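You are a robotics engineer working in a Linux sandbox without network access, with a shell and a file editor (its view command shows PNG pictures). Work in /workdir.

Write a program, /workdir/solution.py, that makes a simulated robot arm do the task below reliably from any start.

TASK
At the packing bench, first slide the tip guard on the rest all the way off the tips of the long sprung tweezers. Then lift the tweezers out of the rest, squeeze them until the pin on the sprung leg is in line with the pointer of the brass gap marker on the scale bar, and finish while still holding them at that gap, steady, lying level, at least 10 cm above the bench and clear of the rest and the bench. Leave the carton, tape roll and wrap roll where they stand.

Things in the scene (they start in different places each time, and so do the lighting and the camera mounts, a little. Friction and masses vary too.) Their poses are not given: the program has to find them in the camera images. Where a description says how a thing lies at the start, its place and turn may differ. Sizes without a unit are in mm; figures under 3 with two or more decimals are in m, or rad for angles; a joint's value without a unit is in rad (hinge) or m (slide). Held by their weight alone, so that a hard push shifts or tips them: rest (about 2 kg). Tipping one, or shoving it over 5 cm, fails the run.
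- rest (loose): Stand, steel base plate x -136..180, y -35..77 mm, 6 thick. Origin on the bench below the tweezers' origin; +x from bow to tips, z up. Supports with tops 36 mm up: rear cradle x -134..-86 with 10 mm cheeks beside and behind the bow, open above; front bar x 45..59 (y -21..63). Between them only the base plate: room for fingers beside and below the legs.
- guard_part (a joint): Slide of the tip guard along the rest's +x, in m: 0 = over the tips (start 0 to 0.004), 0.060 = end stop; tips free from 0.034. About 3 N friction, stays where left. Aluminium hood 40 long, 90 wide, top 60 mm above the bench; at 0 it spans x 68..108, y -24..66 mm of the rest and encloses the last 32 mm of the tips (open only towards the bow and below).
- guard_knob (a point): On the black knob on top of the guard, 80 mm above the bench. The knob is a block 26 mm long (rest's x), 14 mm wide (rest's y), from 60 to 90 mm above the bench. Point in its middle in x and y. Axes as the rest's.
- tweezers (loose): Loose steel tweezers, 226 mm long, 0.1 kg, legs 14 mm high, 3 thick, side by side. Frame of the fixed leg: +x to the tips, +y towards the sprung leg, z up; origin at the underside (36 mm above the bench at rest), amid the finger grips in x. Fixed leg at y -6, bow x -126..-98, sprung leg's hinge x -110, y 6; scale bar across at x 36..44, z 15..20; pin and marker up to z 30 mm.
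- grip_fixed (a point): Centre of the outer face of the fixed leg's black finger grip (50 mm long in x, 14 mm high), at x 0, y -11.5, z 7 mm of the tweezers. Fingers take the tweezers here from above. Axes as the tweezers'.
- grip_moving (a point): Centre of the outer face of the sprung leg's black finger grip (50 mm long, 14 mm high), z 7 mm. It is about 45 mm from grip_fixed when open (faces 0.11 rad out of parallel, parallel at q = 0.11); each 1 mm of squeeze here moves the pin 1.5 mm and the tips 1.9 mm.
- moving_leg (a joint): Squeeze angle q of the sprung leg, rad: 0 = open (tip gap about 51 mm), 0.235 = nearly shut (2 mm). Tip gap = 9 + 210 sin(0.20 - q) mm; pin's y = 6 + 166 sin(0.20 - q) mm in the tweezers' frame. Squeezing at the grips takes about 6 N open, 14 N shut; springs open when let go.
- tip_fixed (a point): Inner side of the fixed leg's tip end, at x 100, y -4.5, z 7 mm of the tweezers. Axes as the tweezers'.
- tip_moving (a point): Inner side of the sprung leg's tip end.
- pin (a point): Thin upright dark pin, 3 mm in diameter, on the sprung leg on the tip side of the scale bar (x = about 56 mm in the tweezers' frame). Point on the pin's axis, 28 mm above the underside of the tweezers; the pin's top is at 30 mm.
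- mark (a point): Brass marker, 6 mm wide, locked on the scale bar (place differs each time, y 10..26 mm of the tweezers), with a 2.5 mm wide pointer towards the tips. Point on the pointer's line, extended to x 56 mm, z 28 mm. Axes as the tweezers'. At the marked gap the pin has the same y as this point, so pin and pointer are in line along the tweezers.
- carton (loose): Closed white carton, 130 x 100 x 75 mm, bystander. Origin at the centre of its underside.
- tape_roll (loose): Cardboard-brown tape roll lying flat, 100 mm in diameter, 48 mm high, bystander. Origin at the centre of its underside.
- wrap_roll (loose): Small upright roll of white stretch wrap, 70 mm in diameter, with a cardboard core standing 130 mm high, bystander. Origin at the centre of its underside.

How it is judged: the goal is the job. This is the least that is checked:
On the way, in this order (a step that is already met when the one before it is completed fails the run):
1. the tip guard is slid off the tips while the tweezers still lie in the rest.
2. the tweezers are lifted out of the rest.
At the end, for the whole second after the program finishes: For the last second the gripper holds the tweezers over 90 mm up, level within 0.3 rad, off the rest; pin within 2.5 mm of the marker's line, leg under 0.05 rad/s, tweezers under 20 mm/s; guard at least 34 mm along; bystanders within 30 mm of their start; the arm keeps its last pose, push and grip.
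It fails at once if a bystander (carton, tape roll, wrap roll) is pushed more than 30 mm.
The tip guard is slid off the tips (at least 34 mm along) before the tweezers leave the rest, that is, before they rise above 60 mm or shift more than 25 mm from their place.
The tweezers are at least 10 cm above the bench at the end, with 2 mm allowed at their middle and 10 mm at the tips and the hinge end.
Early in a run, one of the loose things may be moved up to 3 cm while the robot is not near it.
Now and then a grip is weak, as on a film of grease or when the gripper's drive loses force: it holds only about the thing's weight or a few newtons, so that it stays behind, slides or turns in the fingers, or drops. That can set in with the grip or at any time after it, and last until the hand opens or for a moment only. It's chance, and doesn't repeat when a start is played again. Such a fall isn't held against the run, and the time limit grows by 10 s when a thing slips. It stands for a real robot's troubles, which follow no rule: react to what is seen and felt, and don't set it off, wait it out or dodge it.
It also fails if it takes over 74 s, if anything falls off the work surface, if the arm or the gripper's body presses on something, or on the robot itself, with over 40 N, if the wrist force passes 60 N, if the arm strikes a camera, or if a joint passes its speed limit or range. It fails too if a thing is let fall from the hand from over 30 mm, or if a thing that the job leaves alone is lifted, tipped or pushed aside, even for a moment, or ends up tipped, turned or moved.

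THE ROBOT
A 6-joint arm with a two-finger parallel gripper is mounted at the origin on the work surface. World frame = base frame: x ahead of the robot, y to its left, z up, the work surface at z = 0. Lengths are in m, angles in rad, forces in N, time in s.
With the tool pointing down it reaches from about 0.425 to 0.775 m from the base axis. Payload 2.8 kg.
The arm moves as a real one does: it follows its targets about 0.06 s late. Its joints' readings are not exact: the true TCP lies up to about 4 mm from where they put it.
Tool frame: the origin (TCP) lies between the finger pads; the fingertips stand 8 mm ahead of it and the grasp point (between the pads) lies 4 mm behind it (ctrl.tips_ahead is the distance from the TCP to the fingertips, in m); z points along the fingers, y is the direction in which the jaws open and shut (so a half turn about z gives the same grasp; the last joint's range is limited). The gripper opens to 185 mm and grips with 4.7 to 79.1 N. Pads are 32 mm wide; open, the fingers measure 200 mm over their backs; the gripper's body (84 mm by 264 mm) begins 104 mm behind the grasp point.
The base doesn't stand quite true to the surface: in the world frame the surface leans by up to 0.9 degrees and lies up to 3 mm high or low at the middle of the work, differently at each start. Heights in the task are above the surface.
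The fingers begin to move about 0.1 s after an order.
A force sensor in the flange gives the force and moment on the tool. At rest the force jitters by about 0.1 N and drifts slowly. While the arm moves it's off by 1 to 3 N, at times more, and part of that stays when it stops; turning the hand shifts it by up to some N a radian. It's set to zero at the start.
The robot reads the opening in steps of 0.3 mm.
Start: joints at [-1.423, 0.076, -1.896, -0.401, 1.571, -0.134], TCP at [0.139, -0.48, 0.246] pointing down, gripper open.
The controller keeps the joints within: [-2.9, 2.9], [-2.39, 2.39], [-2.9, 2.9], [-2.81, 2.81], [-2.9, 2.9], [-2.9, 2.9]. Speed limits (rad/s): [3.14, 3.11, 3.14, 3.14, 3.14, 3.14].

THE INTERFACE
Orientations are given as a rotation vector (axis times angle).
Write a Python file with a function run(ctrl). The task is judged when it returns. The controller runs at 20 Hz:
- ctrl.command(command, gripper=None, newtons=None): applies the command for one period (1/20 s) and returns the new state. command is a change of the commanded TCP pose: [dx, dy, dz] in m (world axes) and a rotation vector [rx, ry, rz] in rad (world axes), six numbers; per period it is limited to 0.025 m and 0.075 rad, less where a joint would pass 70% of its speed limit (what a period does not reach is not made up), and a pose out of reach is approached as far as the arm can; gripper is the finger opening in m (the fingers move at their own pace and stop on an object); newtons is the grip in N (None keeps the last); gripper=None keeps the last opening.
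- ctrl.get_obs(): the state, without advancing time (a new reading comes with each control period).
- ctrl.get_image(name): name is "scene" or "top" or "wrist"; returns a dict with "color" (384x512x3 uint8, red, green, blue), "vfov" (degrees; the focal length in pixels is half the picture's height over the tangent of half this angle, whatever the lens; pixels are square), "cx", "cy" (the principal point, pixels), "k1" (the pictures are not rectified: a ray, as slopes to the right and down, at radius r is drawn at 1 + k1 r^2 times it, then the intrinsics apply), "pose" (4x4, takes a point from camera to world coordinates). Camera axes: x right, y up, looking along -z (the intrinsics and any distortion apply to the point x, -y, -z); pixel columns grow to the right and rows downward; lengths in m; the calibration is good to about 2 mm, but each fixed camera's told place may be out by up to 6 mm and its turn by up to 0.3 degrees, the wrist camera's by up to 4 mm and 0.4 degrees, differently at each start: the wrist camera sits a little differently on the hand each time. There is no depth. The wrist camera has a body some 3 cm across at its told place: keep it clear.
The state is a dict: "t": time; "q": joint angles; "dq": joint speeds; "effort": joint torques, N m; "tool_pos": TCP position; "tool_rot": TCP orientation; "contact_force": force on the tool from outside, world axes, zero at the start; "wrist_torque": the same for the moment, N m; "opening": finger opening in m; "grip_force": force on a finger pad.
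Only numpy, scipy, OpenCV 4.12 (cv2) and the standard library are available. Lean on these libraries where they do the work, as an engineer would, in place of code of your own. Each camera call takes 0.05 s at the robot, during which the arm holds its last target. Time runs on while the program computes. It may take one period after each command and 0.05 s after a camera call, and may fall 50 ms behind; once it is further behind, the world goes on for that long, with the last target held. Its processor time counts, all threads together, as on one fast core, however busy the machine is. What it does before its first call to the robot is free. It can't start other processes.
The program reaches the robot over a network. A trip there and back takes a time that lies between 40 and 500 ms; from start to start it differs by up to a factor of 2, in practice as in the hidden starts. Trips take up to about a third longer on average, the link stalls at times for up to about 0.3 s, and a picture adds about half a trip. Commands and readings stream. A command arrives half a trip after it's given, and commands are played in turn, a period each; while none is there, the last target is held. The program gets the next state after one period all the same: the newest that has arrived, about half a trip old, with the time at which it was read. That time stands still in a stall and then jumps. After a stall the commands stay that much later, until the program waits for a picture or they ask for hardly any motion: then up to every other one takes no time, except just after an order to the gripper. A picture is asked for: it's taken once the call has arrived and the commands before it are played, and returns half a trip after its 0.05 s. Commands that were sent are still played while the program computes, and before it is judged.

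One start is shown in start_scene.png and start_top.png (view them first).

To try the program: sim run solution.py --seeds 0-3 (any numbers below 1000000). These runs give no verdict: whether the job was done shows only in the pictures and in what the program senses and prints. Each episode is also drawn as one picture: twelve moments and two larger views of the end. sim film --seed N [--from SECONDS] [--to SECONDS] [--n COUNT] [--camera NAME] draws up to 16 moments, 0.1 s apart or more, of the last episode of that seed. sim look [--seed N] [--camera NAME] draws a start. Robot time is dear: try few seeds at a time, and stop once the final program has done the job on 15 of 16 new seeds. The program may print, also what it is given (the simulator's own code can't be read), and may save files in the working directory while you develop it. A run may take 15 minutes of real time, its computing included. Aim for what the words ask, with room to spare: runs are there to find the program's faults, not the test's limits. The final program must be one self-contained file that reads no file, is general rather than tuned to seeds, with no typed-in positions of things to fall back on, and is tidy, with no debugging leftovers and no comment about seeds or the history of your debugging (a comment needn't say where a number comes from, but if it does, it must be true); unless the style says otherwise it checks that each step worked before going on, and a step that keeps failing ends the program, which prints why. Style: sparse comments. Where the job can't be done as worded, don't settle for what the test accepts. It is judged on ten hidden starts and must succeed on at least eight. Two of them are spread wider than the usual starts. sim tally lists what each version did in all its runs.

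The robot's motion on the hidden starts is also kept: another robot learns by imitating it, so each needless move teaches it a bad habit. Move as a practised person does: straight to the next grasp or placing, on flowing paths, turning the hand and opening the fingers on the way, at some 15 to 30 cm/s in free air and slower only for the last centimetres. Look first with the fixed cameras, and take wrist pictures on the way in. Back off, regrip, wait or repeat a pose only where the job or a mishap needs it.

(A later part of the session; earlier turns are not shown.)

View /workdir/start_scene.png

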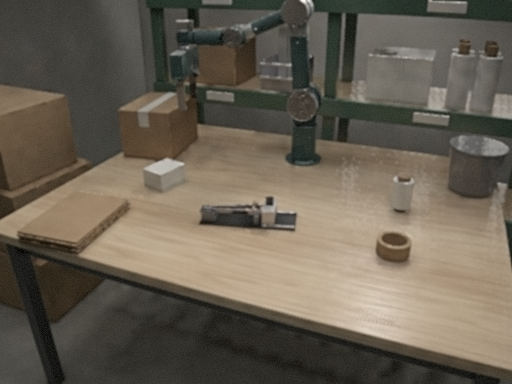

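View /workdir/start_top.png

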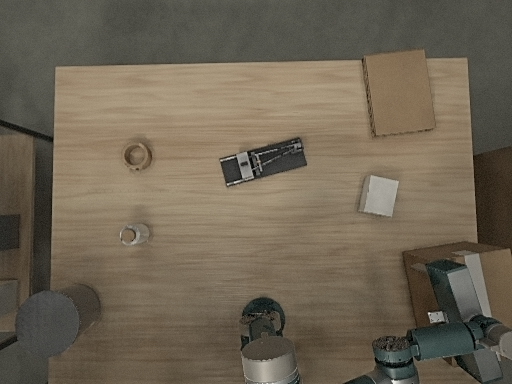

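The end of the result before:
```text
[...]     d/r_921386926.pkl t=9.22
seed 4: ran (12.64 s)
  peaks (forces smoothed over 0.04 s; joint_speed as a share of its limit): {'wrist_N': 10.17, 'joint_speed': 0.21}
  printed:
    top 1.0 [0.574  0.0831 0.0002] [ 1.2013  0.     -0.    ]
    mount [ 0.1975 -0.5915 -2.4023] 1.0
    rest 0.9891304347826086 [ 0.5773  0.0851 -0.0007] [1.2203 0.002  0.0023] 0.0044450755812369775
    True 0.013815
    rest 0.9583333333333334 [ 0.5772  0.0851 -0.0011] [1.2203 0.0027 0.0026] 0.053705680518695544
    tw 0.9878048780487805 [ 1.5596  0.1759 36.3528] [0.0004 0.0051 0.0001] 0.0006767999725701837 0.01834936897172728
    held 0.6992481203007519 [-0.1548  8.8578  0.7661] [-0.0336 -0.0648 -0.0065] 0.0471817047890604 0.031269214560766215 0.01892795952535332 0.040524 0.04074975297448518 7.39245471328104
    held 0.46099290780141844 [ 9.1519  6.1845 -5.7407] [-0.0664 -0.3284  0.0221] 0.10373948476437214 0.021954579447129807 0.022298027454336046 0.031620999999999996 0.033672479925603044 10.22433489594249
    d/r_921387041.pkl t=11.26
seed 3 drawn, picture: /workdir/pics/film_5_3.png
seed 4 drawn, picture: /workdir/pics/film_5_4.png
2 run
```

```bash
cd /workdir; cat > show.py <<'E'
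import sys,pickle,cv2,numpy as np
np.set_printoptions(precision=4,suppress=True,linewidth=160)
rows=[]
for f in sys.argv[1:]:
    ims,log=pickle.load(open(f,'rb'))
    w=[cv2.resize(i[1]['color'][:330,130:380,::-1],None,fx=2.2,fy=2.2,interpolation=cv2.INTER_CUBIC) for i in ims if i[0]=='wrist']
    rows.append(np.hstack(w))
W=max(r.shape[1] for r in rows)
cv2.imwrite('d/m.png',np.vstack([np.pad(r,((0,0),(0,W-r.shape[1]),(0,0))) for r in rows]))
E
python3 show.py d/r_921386926.pkl d/r_921387041.pkl
cat > lg.py <<'E'
import sys,pickle,numpy as np
np.set_printoptions(precision=1,suppress=True,linewidth=160)
ims,log=pickle.load(open(sys.argv[1],'rb'))
t0=float(sys.argv[2]);t1=float(sys.argv[3]) if len(sys.argv)>3 else 99
print([round(i[2]['t'],2) for i in ims])
for c,g,o in log:
    if t0<=o['t']<=t1: print('%.2f v=%3.0f'%(o['t'],np.linalg.norm(c[:3])*2e4),o['tool_pos']*1e3,'g=%.1f o=%.1f f=%.1f'%((g or 0)*1e3,o['opening']*1e3,o['grip_force']),o['contact_force'],o['wrist_torque']*1e3)
E
python3 lg.py d/r_921387041.pkl 3.5
```

View /workdir/d/m.png

View /workdir/pics/film_5_4.png

```text
[0.2, 3.51, 7.57, 10.35, 11.26]
3.57 v= 10 [570.1 132.3 176.3] g=40.0 o=124.9 f=0.0 [8.8 2.2 0.3] [  94.9 -256.4  101.1]
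3.62 v= 34 [570.3 132.4 176.4] g=40.0 o=124.9 f=0.0 [8.6 2.3 0. ] [  83.1 -266.3  100.8]
3.67 v= 70 [570.4 132.5 176.3] g=40.0 o=124.9 f=0.0 [ 8.5  2.2 -0.2] [  96.9 -266.5  101.6]
3.72 v=110 [570.5 132.5 176.2] g=40.0 o=124.9 f=0.0 [8.4 2.3 0.2] [  81.7 -249.2  102.3]
3.77 v=150 [570.8 132.6 175.9] g=40.0 o=124.9 f=0.0 [8.1 2.6 0.3] [  97.8 -237.    94.6]
3.82 v=190 [571.6 132.9 175.2] g=40.0 o=121.0 f=0.0 [7.5 1.6 1.4] [   0.3 -205.5   88.2]
3.87 v=223 [572.9 134.6 173.5] g=40.0 o=113.3 f=0.0 [7.4 1.2 1.1] [  -5.1 -208.4   96. ]
3.92 v=243 [574.6 137.9 170.2] g=40.0 o=104.7 f=0.0 [6.8 1.5 0.8] [  10.2 -218.   101.1]
3.97 v=243 [576.6 142.6 165. ] g=40.0 o=95.5 f=0.0 [7.5 0.2 0.6] [  15.2 -221.1   90.9]
3.97 v=222 [576.6 142.6 165. ] g=40.0 o=95.5 f=0.0 [7.5 0.2 0.6] [  15.2 -221.1   90.9]
3.97 v=188 [576.6 142.6 165. ] g=40.0 o=95.5 f=0.0 [7.5 0.2 0.6] [  15.2 -221.1   90.9]
3.97 v=148 [576.6 142.6 165. ] g=40.0 o=95.5 f=0.0 [7.5 0.2 0.6] [  15.2 -221.1   90.9]
3.97 v=110 [576.6 142.6 165. ] g=40.0 o=95.5 f=0.0 [7.5 0.2 0.6] [  15.2 -221.1   90.9]
4.22 v= 84 [581.9 163.3 131.8] g=40.0 o=48.5 f=0.0 [8.7 1.6 0.6] [  48.3 -257.6   95. ]
4.26 v= 71 [582.4 163.4 132.6] g=40.0 o=43.6 f=0.0 [ 8.3  2.2 -0.9] [ 102.1 -279.   100.8]
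4.32 v= 70 [584.9 164.5 133.9] g=40.0 o=41.1 f=0.0 [ 7.1 -0.5  1.8] [-116.2 -154.2   96.3]
4.36 v= 61 [588.4 167.6 131.4] g=40.0 o=40.5 f=0.0 [7.8 2.1 3.4] [  41.7 -258.3   96.2]
4.42 v= 40 [591.2 172.5 121.4] g=40.0 o=40.2 f=0.0 [8.2 2.6 1.6] [ 134.6 -249.3  103.2]
4.47 v= 17 [592.4 175.4 111.5] g=40.0 o=39.9 f=0.0 [ 8.1  3.4 -0.9] [ 148.3 -279.    96.6]
4.52 v=  3 [592.5 177.1 102.8] g=40.0 o=39.9 f=0.0 [ 8.   3.6 -1.3] [ 125.7 -246.4   88.5]
4.55 v=  0 [592.4 177.7  98.3] g=6.0 o=39.9 f=0.0 [ 8.2  3.8 -2.2] [ 127.9 -248.8   93.1]
4.61 v=  0 [592.3 178.3  92.7] g=6.0 o=39.9 f=0.0 [ 8.7  2.6 -0.2] [ 107.1 -258.    97. ]
4.67 v=  0 [592.3 178.6  88.6] g=6.0 o=39.9 f=0.0 [ 8.6  2.9 -0. ] [  98.3 -244.3   92.5]
4.71 v=  0 [592.1 178.7  85.9] g=6.0 o=39.9 f=0.0 [8.7 2.4 0.4] [  99.2 -260.4  106. ]
4.77 v=  0 [591.6 178.8  82.1] g=6.0 o=39.9 f=0.0 [8.6 1.4 0.9] [  80.  -256.5   99.1]
4.81 v=  0 [591.  178.7  79.7] g=6.0 o=39.9 f=0.0 [8.4 1.6 0.4] [  80.6 -251.8  100.2]
4.87 v=  0 [590.3 178.7  77.8] g=6.0 o=39.9 f=0.0 [8.7 3.2 0.3] [ 101.  -239.5   95.5]
4.92 v=  0 [590.1 178.7  77.5] g=6.0 o=39.9 f=0.0 [8.7 2.9 0.1] [  86.7 -235.9  100.3]
4.97 v=  0 [590.2 178.8  77.6] g=6.0 o=39.3 f=0.0 [8.1 2.8 0.5] [ 102.2 -257.2   91.8]
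5.01 v=  0 [590.2 178.8  77.6] g=6.0 o=34.7 f=0.0 [8.1 3.1 0.3] [ 103.6 -248.7   99.6]
5.06 v=  0 [590.2 178.9  77.6] g=6.0 o=27.0 f=0.0 [8.4 2.6 0.3] [ 103.8 -248.3   91. ]
5.12 v=  0 [590.2 178.9  77.6] g=6.0 o=16.6 f=0.0 [8.4 2.6 0.2] [  98.  -248.   106.1]
5.16 v=  0 [590.1 179.1  77.5] g=6.0 o=13.8 f=30.0 [8.6 3.4 2. ] [ 559.1 -381.  -146.4]
5.21 v=  9 [590.1 179.1  77.5] g=6.0 o=13.8 f=30.0 [9.5 3.2 2.1] [ 289.8 -275.4 -149.1]
5.26 v= 31 [590.1 179.1  77.5] g=6.0 o=13.8 f=30.0 [9.2 2.7 2.1] [ 242.5 -280.  -148.7]
5.32 v= 66 [590.1 179.1  77.5] g=6.0 o=13.8 f=30.0 [9.3 3.  2.4] [ 301.  -279.5 -145.6]
5.37 v= 97 [590.1 179.1  77.5] g=6.0 o=13.8 f=30.0 [9.5 3.2 2. ] [ 293.2 -279.4 -143.7]
5.41 v=115 [590.1 179.1  77.5] g=6.0 o=13.8 f=30.0 [9.5 3.  2.2] [ 288.4 -282.5 -147.4]
5.47 v=120 [590.1 179.1  77.5] g=6.0 o=13.8 f=30.0 [9.4 3.1 2.1] [ 287.1 -278.1 -144.7]
5.52 v=120 [590.1 179.1  77.5] g=6.0 o=13.8 f=30.0 [9.6 3.1 2.1] [ 283.5 -281.8 -146.4]
5.57 v=120 [590.1 179.1  77.5] g=6.0 o=13.8 f=30.0 [9.5 2.9 2.2] [ 257.4 -283.6 -158. ]
5.62 v=116 [590.1 179.1  77.5] g=6.0 o=13.8 f=30.0 [9.3 0.1 6.9] [-385.5 -252.3 -189.1]
5.67 v=100 [590.4 179.9  77.5] g=6.0 o=13.8 f=30.0 [ 8.6 -2.6 10.6] [-660.5 -119.4 -136.7]
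5.71 v= 70 [591.2 182.1  77.5] g=6.0 o=13.8 f=30.0 [ 9.9 -3.1  9. ] [-796.8 -366.2  -82.4]
5.76 v= 34 [592.8 186.2  77.4] g=6.0 o=13.8 f=30.0 [ 9.1 -2.5  9.1] [-665.4  -88.9  -50.6]
5.82 v= 11 [595.2 192.5  77.4] g=6.0 o=13.8 f=30.0 [ 8.3 -3.1  8.9] [-643.5 -104.4  -68.7]
5.86 v=  1 [597.  197.3  77.4] g=6.0 o=13.8 f=30.0 [ 8.8 -2.7  7.7] [-636.9 -197.8  -75.9]
5.92 v=  0 [599.5 204.1  77.3] g=72.0 o=13.8 f=30.0 [ 9.3 -2.8  7. ] [-694.6 -349.3 -109.9]
5.97 v=  0 [601.6 209.8  77.3] g=72.0 o=13.8 f=30.1 [10.1 -2.6  6.9] [-670.6 -278.   -92.6]
6.01 v=  0 [603.3 214.3  77.3] g=72.0 o=13.8 f=30.1 [ 9.6 -2.5  7.2] [-612.3 -246.3  -76.2]
6.07 v=  0 [605.3 219.9  77.2] g=72.0 o=13.8 f=30.1 [10.1 -1.2  7.1] [-580.3 -232.2  -77.4]
6.12 v=  0 [606.5 223.2  77.2] g=72.0 o=13.8 f=30.1 [ 9.3 -0.9  7.1] [-528.  -209.7 -111. ]
6.16 v= 10 [607.1 224.7  77.2] g=72.0 o=13.8 f=30.1 [ 9.6 -1.1  7.1] [-520.9 -190.  -104.3]
6.21 v= 34 [607.3 225.4  77.2] g=72.0 o=13.8 f=30.1 [ 9.9 -1.1  7.9] [-571.7 -218.1  -96.8]
6.26 v= 70 [607.2 225.4  77.2] g=72.0 o=14.1 f=4.4 [10.7 -1.   5.5] [-538.8 -793.8   37.6]
6.31 v=109 [606.5 225.4  76.5] g=72.0 o=19.0 f=0.0 [8.2 1.1 0.2] [  31.  -275.7   98.3]
6.36 v=149 [606.1 225.5  76.1] g=72.0 o=27.0 f=0.0 [7.6 1.5 0.3] [  66.2 -253.5   89.4]
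6.41 v=189 [605.8 225.5  75.8] g=72.0 o=35.9 f=0.0 [8.6 1.7 0.2] [  72.7 -259.9  101.2]
6.46 v=223 [605.5 225.5  75.5] g=72.0 o=45.1 f=0.0 [7.7 1.8 0.2] [  89.1 -262.6   94.4]
6.51 v=243 [605.2 225.4  75.3] g=72.0 o=54.3 f=0.0 [8.3 2.1 0.1] [  72.2 -267.3   99.9]
6.56 v=250 [604.7 225.2  75.3] g=72.0 o=63.9 f=0.0 [ 8.6  2.5 -0.9] [  86.4 -281.2   95.7]
6.61 v=250 [603.9 225.1  77.2] g=72.0 o=69.1 f=0.0 [ 8.5  2.1 -2.1] [  80.4 -285.1  100.1]
6.66 v=250 [603.2 224.9  82.1] g=72.0 o=70.9 f=0.0 [ 7.7  3.3 -2. ] [ 239.8 -263.6   95.6]
6.71 v=250 [603.2 222.8  90.1] g=72.0 o=71.5 f=0.0 [ 7.4  4.2 -2.8] [ 265.2 -198.   105. ]
6.77 v=244 [604.6 216.9 101.9] g=72.0 o=71.8 f=0.0 [ 8.9  5.  -0.6] [ 285.1 -346.6   90.2]
6.82 v=224 [604.  208.3 110.3] g=72.0 o=71.8 f=0.0 [9.1 5.5 0.1] [ 243.3 -353.   104.5]
6.87 v=191 [601.7 197.4 116.2] g=72.0 o=71.8 f=0.0 [8.8 3.8 0.6] [ 173.6 -314.9  107.5]
6.92 v=151 [598.1 185.2 119.4] g=72.0 o=72.1 f=0.0 [9.  4.4 2.1] [ 129.4 -268.8  102.6]
6.96 v=111 [594.4 174.8 120.7] g=72.0 o=72.1 f=0.0 [9.5 2.3 1. ] [  88.5 -217.1  111.2]
7.02 v= 71 [590.1 160.4 121.9] g=72.0 o=72.1 f=0.0 [9.9 3.2 0.3] [ 115.  -250.7   96.8]
7.07 v= 34 [586.7 148.2 122.7] g=72.0 o=72.1 f=0.0 [7.4 1.5 0.6] [  94.  -260.9  103.7]
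7.12 v= 11 [583.5 136.5 123. ] g=72.0 o=72.1 f=0.0 [ 8.7  2.1 -1.3] [  67.5 -252.7   98.9]
7.16 v=  0 [580.9 127.4 123. ] g=72.0 o=72.1 f=0.0 [ 7.9  1.2 -0.5] [  39.4 -232.7   98.4]
7.62 v=  9 [572.3  98.5 120.4] g=72.0 o=72.1 f=0.0 [ 8.3  2.9 -0.4] [ 124.8 -244.6   99.1]
7.67 v= 31 [572.2  98.5 120.3] g=72.0 o=72.1 f=0.0 [ 8.3  3.  -0.3] [ 110.5 -245.3  100.9]
7.72 v= 66 [571.9  98.5 120.1] g=72.0 o=72.1 f=0.0 [ 8.   3.  -0.2] [ 131.6 -241.   103.4]
7.77 v=106 [571.8  98.3 119.9] g=72.0 o=72.1 f=0.0 [ 8.3  2.9 -0.3] [ 121.9 -249.7  101.8]
7.82 v=146 [571.9  98.  119.9] g=72.0 o=72.1 f=0.0 [ 8.9  2.9 -0.4] [ 126.8 -260.6  103.7]
7.88 v=185 [572.3  97.5 120.1] g=72.0 o=72.1 f=0.0 [9.1 3.4 0.3] [ 149.3 -241.5  102.9]
7.92 v=203 [572.8  96.8 119.5] g=72.0 o=72.1 f=0.0 [8.5 4.2 1.8] [ 145.2 -241.8   99.3]
7.97 v=194 [573.1  95.5 115.5] g=72.0 o=72.1 f=0.0 [7.9 3.5 1.2] [ 111.5 -248.2   93.9]
8.03 v=160 [572.7  94.1 109.1] g=72.0 o=72.1 f=0.0 [8.  2.9 2.7] [  88.3 -256.4   98.6]
8.06 v=120 [572.3  93.2 103.4] g=72.0 o=72.1 f=0.0 [9.  2.  1.8] [  81.3 -249.5   92.5]
8.12 v= 90 [571.1  91.6  89.8] g=72.0 o=72.1 f=0.0 [8.5 1.5 0.3] [  68.1 -246.1   97.4]
8.17 v= 74 [570.2  90.8  80.7] g=72.0 o=72.1 f=0.0 [8.1 0.2 0.2] [  66.2 -261.1  107.7]
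8.22 v= 70 [568.7  90.1  69. ] g=72.0 o=72.1 f=0.0 [ 8.9  2.3 -0.6] [  89.3 -245.7  106.4]
8.28 v= 70 [567.9  89.8  61.4] g=72.0 o=72.1 f=0.0 [ 8.   3.1 -0.9] [  81.7 -221.4  102. ]
8.32 v= 69 [567.8  89.7  56.3] g=72.0 o=72.1 f=0.0 [ 7.8  3.2 -0.7] [  96.4 -218.7   95.8]
8.37 v= 57 [568.1  89.7  53.3] g=72.0 o=72.1 f=0.0 [ 7.6  3.  -0.2] [  97.  -242.7   97.9]
8.42 v= 34 [568.8  89.7  50.5] g=72.0 o=72.1 f=0.0 [7.  2.5 0.3] [  92.8 -256.6  103.4]
8.47 v= 12 [569.3  89.7  47. ] g=72.0 o=72.1 f=0.0 [7.6 2.9 0.9] [  84.2 -254.4   88. ]
8.52 v=  1 [569.4  89.7  44.2] g=72.0 o=72.1 f=0.0 [6.9 2.4 0.3] [  93.5 -276.7   97.6]
8.57 v=  0 [568.9  89.7  40. ] g=64.7 o=72.1 f=0.0 [ 7.2  2.  -0.8] [  87.3 -251.2   86. ]
8.62 v=  0 [568.3  89.7  37.2] g=57.3 o=72.1 f=0.0 [ 7.9  1.8 -0.6] [  76.8 -251.2   91.2]
8.68 v=  0 [567.9  89.6  35.7] g=50.0 o=72.1 f=0.0 [ 8.2  1.9 -0.4] [  78.  -246.6   99.7]
8.72 v=  0 [568.   89.6  35.5] g=48.1 o=72.1 f=0.0 [ 8.1  2.5 -0.1] [  79.9 -254.3  102.2]
8.77 v=  0 [568.1  89.6  35.6] g=46.2 o=72.1 f=0.0 [8.1 2.2 0.2] [  78.6 -257.1  102.3]
8.82 v=  0 [568.1  89.6  35.6] g=44.2 o=68.5 f=0.0 [8.2 1.9 0.3] [  85.  -253.2   98.5]
8.88 v=  0 [568.1  89.7  35.6] g=42.3 o=62.3 f=0.0 [8.3 1.9 0.2] [  98.3 -254.    96.3]
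8.93 v=  0 [568.1  89.8  35.6] g=40.4 o=55.3 f=0.0 [8.3 2.1 0.5] [  84.5 -257.    95.1]
8.97 v=  0 [568.1  89.8  35.6] g=40.4 o=50.7 f=0.0 [8.4 2.2 0.4] [ 113.  -267.5   95.2]
9.03 v=  0 [568.1  89.8  35.6] g=40.4 o=47.9 f=0.1 [7.9 2.8 0.3] [ 151.6 -226.6  102. ]
9.07 v=  0 [568.1  89.8  35.6] g=40.4 o=45.4 f=6.3 [8.4 1.9 0.1] [  96.6 -282.8   99.5]
9.12 v=  0 [568.1  89.8  35.6] g=40.4 o=43.9 f=6.9 [8.5 1.9 0.6] [  89.5 -300.7   88.5]
9.18 v=  0 [568.1  89.8  35.6] g=40.4 o=41.8 f=7.5 [8.6 2.2 0.5] [  87.7 -303.    88.9]
9.22 v=  0 [568.1  89.8  35.6] g=40.4 o=40.8 f=7.7 [8.7 1.9 0.9] [  76.8 -308.5   95.3]
9.27 v= 10 [568.1  89.8  35.7] g=40.4 o=40.8 f=7.8 [8.5 2.2 0.5] [  82.8 -309.2   98.6]
9.32 v= 32 [568.1  89.8  35.7] g=40.4 o=40.5 f=7.8 [8.5 2.1 0.7] [  80.8 -306.6   89.7]
9.37 v= 68 [568.1  89.8  35.6] g=40.4 o=40.5 f=7.8 [8.4 2.1 0.6] [  84.5 -314.3   92.2]
9.43 v=107 [568.1  89.8  35.6] g=40.4 o=40.5 f=7.8 [8.6 2.3 0.7] [  85.6 -315.8   96.6]
9.47 v=134 [568.1  89.8  35.7] g=40.4 o=40.5 f=7.7 [ 8.4  2.2 -0.9] [  85.8 -244.9   94.2]
9.52 v=148 [568.1  89.8  36.3] g=40.4 o=40.5 f=7.8 [ 9.7  2.  -0.5] [  95.7 -378.1  105.6]
9.57 v=150 [566.8  89.7  37.7] g=40.4 o=40.5 f=7.8 [ 8.4  1.7 -1.6] [  97.  -310.1  103. ]
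9.62 v=150 [565.1  89.7  41. ] g=40.4 o=40.5 f=7.5 [ 8.2  1.9 -3.2] [ 135.3 -223.8   99.5]
9.67 v=150 [564.7  89.6  47. ] g=40.4 o=40.5 f=7.8 [10.2  1.7 -2.2] [ -39.8 -692.4  350.9]
9.72 v=150 [565.3  89.7  56.3] g=40.4 o=40.5 f=7.6 [ 8.7  2.5 -1.3] [  67.6 -454.   197.6]
9.77 v=150 [565.7  89.7  63.2] g=40.4 o=40.5 f=7.4 [ 7.8  2.5 -0.4] [ 117.8 -274.3   97.3]
9.82 v=143 [566.1  89.7  72.7] g=40.4 o=40.5 f=7.4 [ 8.   1.4 -1.4] [ 132.5 -273.   109.4]
9.87 v=123 [566.2  89.7  79.1] g=40.4 o=40.5 f=7.4 [ 7.3  1.5 -0.8] [ 125.8 -267.7   88.8]
9.93 v= 90 [566.2  89.7  87.9] g=40.4 o=40.5 f=7.4 [ 8.5  2.1 -1.2] [ 137.6 -255.6  103. ]
9.97 v= 51 [566.3  89.7  95.4] g=40.4 o=40.5 f=7.4 [ 7.9  1.6 -0.5] [ 136.8 -277.9  100.1]
10.02 v= 21 [566.4  89.7 101.5] g=40.4 o=40.5 f=7.4 [ 7.4  1.6 -1.5] [ 130.2 -233.5   90.7]
10.07 v=  4 [566.8  89.7 109.5] g=40.4 o=40.5 f=7.4 [ 7.1  2.  -0.8] [ 139.8 -260.3   93.4]
10.39 v=  0 [567.5  89.7 119.7] g=39.3 o=40.5 f=7.4 [ 7.9  2.4 -1.4] [ 117.9 -241.5   83.2]
10.44 v=  0 [567.6  89.8 119.9] g=38.2 o=40.5 f=7.4 [ 7.6  2.6 -1.3] [ 131.5 -242.7   93. ]
10.49 v=  0 [567.9  89.8 120.1] g=37.0 o=40.5 f=7.4 [ 7.7  2.1 -1. ] [ 114.5 -254.1   92.3]
10.55 v=  0 [568.2  89.8 120.3] g=35.9 o=40.5 f=7.4 [ 7.8  2.6 -0.9] [ 133.9 -251.1   91.3]
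10.60 v=  0 [568.3  89.8 120.4] g=34.8 o=40.5 f=7.4 [ 8.   2.5 -1.3] [ 132.5 -249.2   86.5]
10.65 v=  0 [568.3  89.8 120.5] g=33.7 o=39.9 f=7.6 [ 7.6  2.5 -1.4] [ 119.8 -256.8  109.8]
10.70 v=  0 [568.4  89.8 120.5] g=32.5 o=39.0 f=7.9 [ 7.8  2.8 -1.1] [ 140.6 -247.9   93.1]
10.74 v=  0 [568.4  89.8 120.6] g=31.4 o=37.8 f=8.2 [ 7.6  2.7 -1.4] [ 146.5 -229.1   82.1]
10.80 v=  0 [568.4  89.8 120.6] g=31.4 o=36.8 f=8.6 [ 7.8  2.4 -1.3] [ 121.2 -250.2  105. ]
10.85 v=  0 [568.4  89.8 120.6] g=31.4 o=35.6 f=8.9 [ 7.6  3.  -1.4] [ 126.8 -249.1   91.9]
10.90 v=  0 [568.5  89.8 120.6] g=31.4 o=34.4 f=9.3 [ 7.4  2.8 -1.2] [ 137.4 -246.9   91.7]
10.94 v=  0 [568.5  89.8 120.6] g=31.4 o=33.5 f=9.6 [ 7.8  2.8 -1.3] [ 139.5 -242.8   94.5]
10.99 v=  0 [568.5  89.8 120.6] g=31.4 o=32.2 f=10.0 [ 7.6  3.  -1.1] [ 132.6 -245.4   98.4]
```

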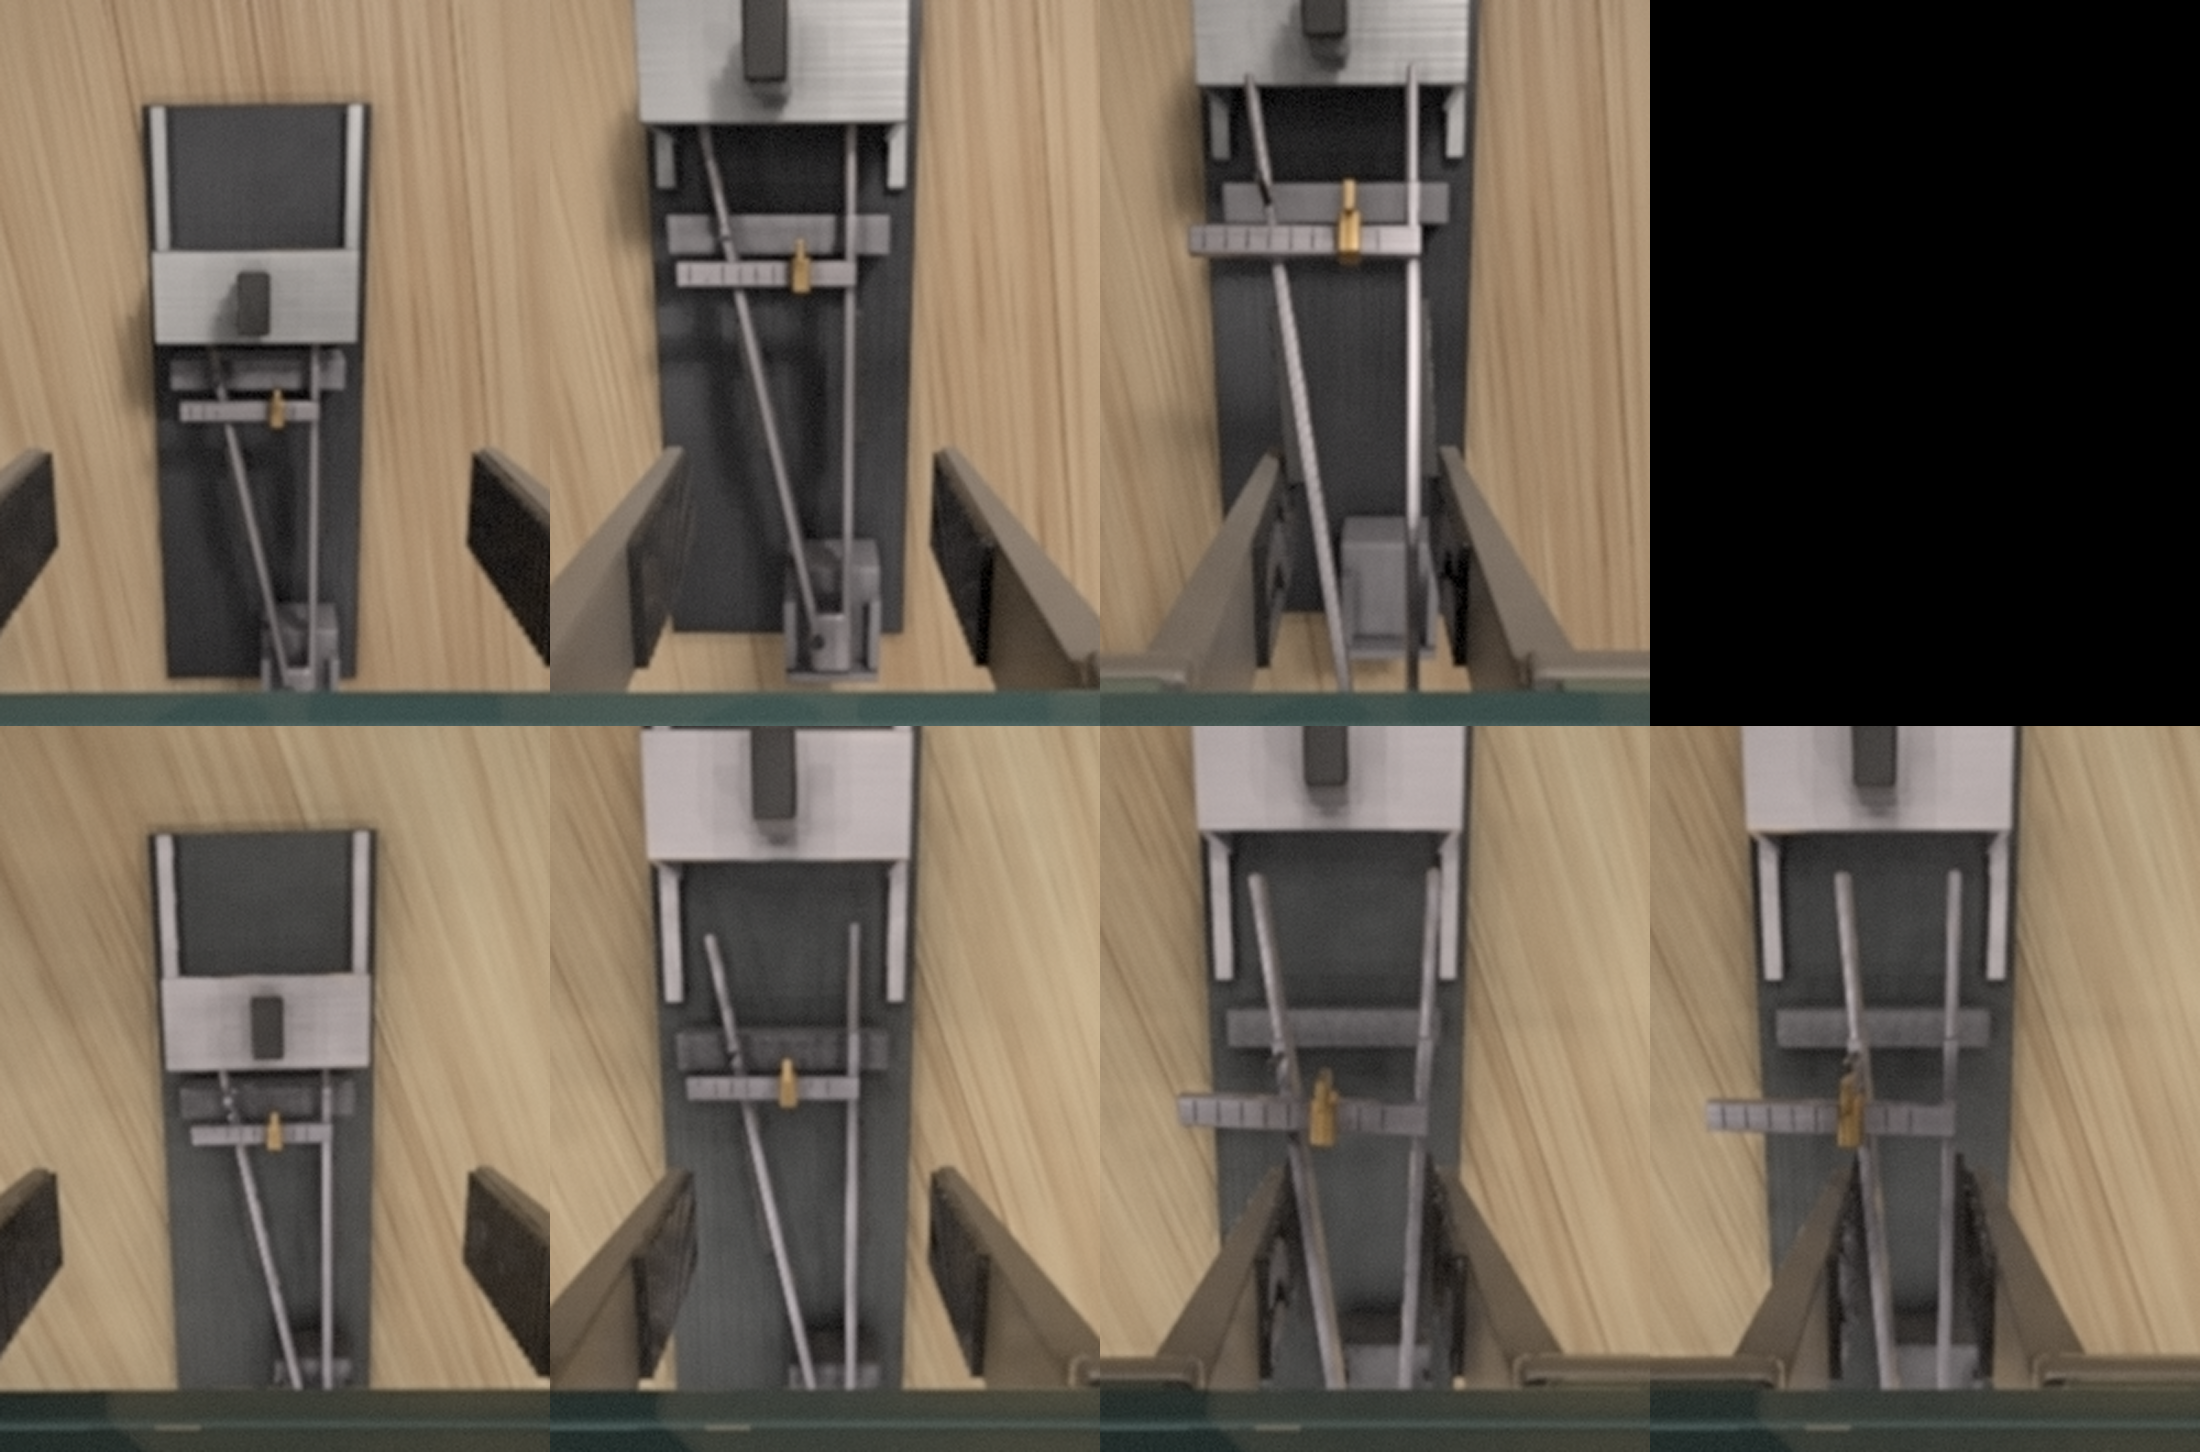

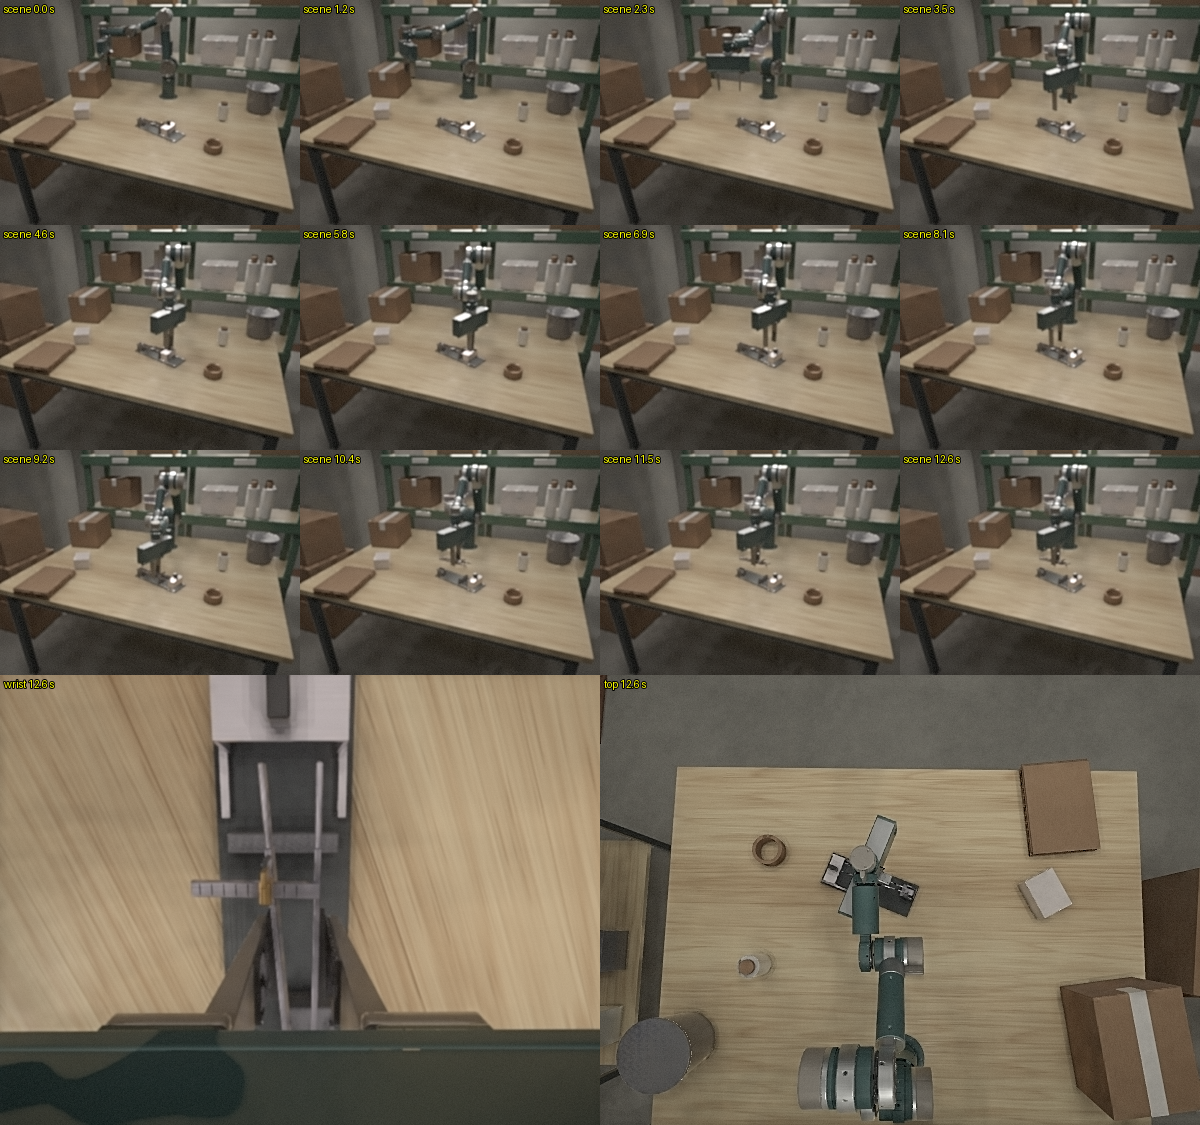

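```bash
cd /workdir; python3 lg.py d/r_921386926.pkl 4.0 6.4; sim film --seed 3 --from 3.4 --to 6.4 --n 16 --camera wrist
```

```text
[0.15, 2.97, 6.57, 9.22]
4.02 v=  0 [483.9  66.9  74.1] g=6.0 o=39.9 f=0.0 [-1.8 -2.5 -0.5] [-2.7 -0.7 14. ]
4.07 v=  0 [483.7  66.9  72.2] g=6.0 o=39.9 f=0.0 [-2.7 -2.6 -0.6] [-10.4  29.9  21.7]
4.12 v=  0 [483.6  67.   71.5] g=6.0 o=39.9 f=0.0 [-3.3 -2.4 -0.3] [-13.5  47.6  19.6]
4.17 v=  0 [483.9  67.   71.7] g=6.0 o=39.9 f=0.0 [-2.9 -2.2  0.5] [-7.1 16.1 10.7]
4.22 v=  0 [483.9  67.1  71.7] g=6.0 o=36.8 f=0.0 [-3.  -2.2  0.1] [-7.8 50.6 17.1]
4.27 v=  0 [483.9  67.1  71.7] g=6.0 o=29.8 f=0.0 [-2.8 -1.9  0.2] [-10.3  43.9  21.1]
4.32 v=  0 [483.9  67.2  71.7] g=6.0 o=21.2 f=0.0 [-3.  -2.4  0.2] [-8.  41.  20.8]
4.37 v=  0 [483.9  67.2  71.8] g=6.0 o=14.1 f=30.0 [-11.7  -3.4   5.6] [ -24.9 1175.    86.1]
4.42 v=  9 [484.   67.2  71.8] g=6.0 o=14.1 f=30.0 [-3.9 -2.8  0.8] [-114.3 -193.6   25.1]
4.47 v= 31 [484.   67.2  71.8] g=6.0 o=14.1 f=30.0 [-4.  -2.6  0.8] [-164.  -202.1   17.3]
4.52 v= 66 [484.   67.2  71.8] g=6.0 o=14.1 f=30.0 [-4.1 -2.9  0.6] [-174.9 -198.2   16.4]
4.57 v= 97 [484.   67.4  71.8] g=6.0 o=14.1 f=30.0 [-2.5 -5.8  0.1] [-850.6 -555.6   58.3]
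4.62 v=115 [483.9  68.3  71.8] g=6.0 o=14.1 f=30.0 [ 0.1 -7.  -2. ] [ -977.8 -1137.9   144.9]
4.67 v=120 [483.7  70.7  71.9] g=6.0 o=14.1 f=30.0 [-0.3 -7.  -8. ] [-964.7 -927.1  250.1]
4.72 v=120 [483.4  74.8  71.9] g=6.0 o=14.1 f=30.0 [ -2.3  -6.  -10.5] [-902.  -569.2  183.3]
4.77 v=120 [483.8  80.3  71.9] g=6.0 o=14.1 f=30.0 [ -4.4  -5.9 -11.2] [-864.1 -305.9  -52.6]
4.82 v=118 [484.8  86.5  72. ] g=6.0 o=14.1 f=30.0 [ -4.4  -4.7 -11.3] [-814.  -151.2 -183.9]
4.86 v=104 [485.8  91.8  72. ] g=6.0 o=14.1 f=30.0 [ -3.6  -4.8 -12.3] [-815.8 -161.2 -190.2]
4.92 v= 77 [487.2  99.2  72.1] g=6.0 o=14.1 f=30.0 [ -3.5  -5.2 -12.9] [-805.7 -248.2 -134.8]
4.97 v= 40 [488.3 105.3  72.1] g=6.0 o=14.1 f=30.0 [ -3.7  -5.  -12.7] [-755.7 -271.7 -104. ]
5.02 v= 14 [489.3 111.   72.2] g=6.0 o=13.8 f=30.0 [ -2.2  -2.8 -12.6] [-232.1 -293.8 -120.7]
5.07 v=  1 [490.1 115.5  72.3] g=6.0 o=13.8 f=29.9 [ -1.4  -2.8 -11.9] [ -99.9 -303.4 -112. ]
5.12 v=  0 [490.6 118.4  72.3] g=72.0 o=13.8 f=29.9 [ -2.   -2.7 -12.3] [-139.1 -310.4 -122.5]
5.17 v=  0 [490.8 119.5  72.3] g=72.0 o=13.8 f=29.9 [ -2.7  -3.1 -13.1] [-313.8 -297.8 -101.2]
5.22 v=  0 [490.8 119.6  72.3] g=72.0 o=13.8 f=29.9 [ -3.2  -3.2 -12.8] [-263.  -287.2  -71.9]
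5.27 v=  0 [490.8 119.6  72.3] g=72.0 o=13.8 f=29.9 [ -2.7  -3.2 -12.8] [-234.8 -305.9  -72.4]
5.32 v=  0 [491.2 119.7  72.6] g=72.0 o=16.9 f=0.0 [-2.5 -3.   1.1] [-40.8 -19.2  13.8]
5.37 v= 10 [491.7 119.7  72.9] g=72.0 o=24.3 f=0.0 [-2.2 -2.2  0.1] [ -4.2 -12.7  15.1]
5.42 v= 34 [491.9 119.7  73. ] g=72.0 o=32.8 f=0.0 [-2.7 -2.5 -0.5] [-8.6 10.7 15. ]
5.47 v= 70 [491.9 119.7  73. ] g=72.0 o=42.1 f=0.0 [-2.7 -2.4 -0.5] [-27.1   9.   20. ]
5.52 v=109 [491.8 119.7  73. ] g=72.0 o=51.3 f=0.0 [-2.1 -2.  -0.2] [ -6.9 -46.   13.3]
5.57 v=149 [490.9 119.6  73. ] g=72.0 o=60.8 f=0.0 [-2.  -2.2 -1.4] [-4.8  0.6 17. ]
5.62 v=189 [489.8 119.3  74.6] g=72.0 o=67.8 f=0.0 [-2.4 -1.5 -2.8] [46.4 44.9 13.1]
5.67 v=223 [489.4 118.1  78.7] g=72.0 o=70.6 f=0.0 [-3.2 -0.8 -1.5] [106.1  55.8   6.3]
5.72 v=243 [489.5 115.4  85. ] g=72.0 o=71.5 f=0.0 [-3.3  1.3 -0.3] [156.5  44.3   8.8]
5.77 v=250 [490.  110.2  92.6] g=72.0 o=71.8 f=0.0 [-3.1  0.2 -0.3] [190.9  44.4  15.4]
5.81 v=250 [490.4 103.7  99. ] g=72.0 o=71.8 f=0.0 [-3.   0.1 -0.2] [152.   33.1  14.6]
5.87 v=250 [491.1  91.7 106.7] g=72.0 o=71.8 f=0.0 [-3.2  0.8 -0.2] [79.2 73.  10.3]
5.92 v=250 [492.3  79.9 112.4] g=72.0 o=72.1 f=0.0 [-5.3 -0.2 -0.3] [38.6 66.8 22.3]
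5.97 v=244 [493.4  67.4 116.7] g=72.0 o=72.1 f=0.0 [-2.4 -0.2  1.1] [12.1  3.4 17. ]
6.02 v=224 [493.5  54.6 119.2] g=72.0 o=72.1 f=0.0 [-2.9 -2.1 -0.7] [-5.3 19.7 20.1]
6.07 v=191 [492.9  41.9 120.3] g=72.0 o=72.1 f=0.0 [-2.6 -3.1  0.3] [-21.7  38.4  19. ]
6.12 v=151 [492.   29.4 120.7] g=72.0 o=72.1 f=0.0 [-2.1 -3.3  0. ] [-55.4  50.5  17. ]
6.17 v=111 [491.   17.7 120.6] g=72.0 o=72.1 f=0.0 [-3.  -3.8  0.3] [-95.   42.   11.5]
6.22 v= 71 [489.8   7.4 119.9] g=72.0 o=72.1 f=0.0 [-4.5 -3.1 -0.2] [-134.7   47.8   25.4]
6.27 v= 34 [488.6  -1.  119. ] g=72.0 o=72.1 f=0.0 [-3.3 -1.8 -0.9] [-141.9   51.3   20.6]
6.32 v= 11 [487.4  -7.3 118.1] g=72.0 o=72.1 f=0.0 [-3.5 -2.5 -1.5] [-134.    61.2   19.9]
6.37 v=  0 [486.6 -11.5 117.6] g=72.0 o=72.1 f=0.0 [-3.2 -2.3 -1. ] [-136.8   56.    21.9]
picture: /workdir/pics/part_0_3.png
```

View /workdir/pics/part_0_3.png

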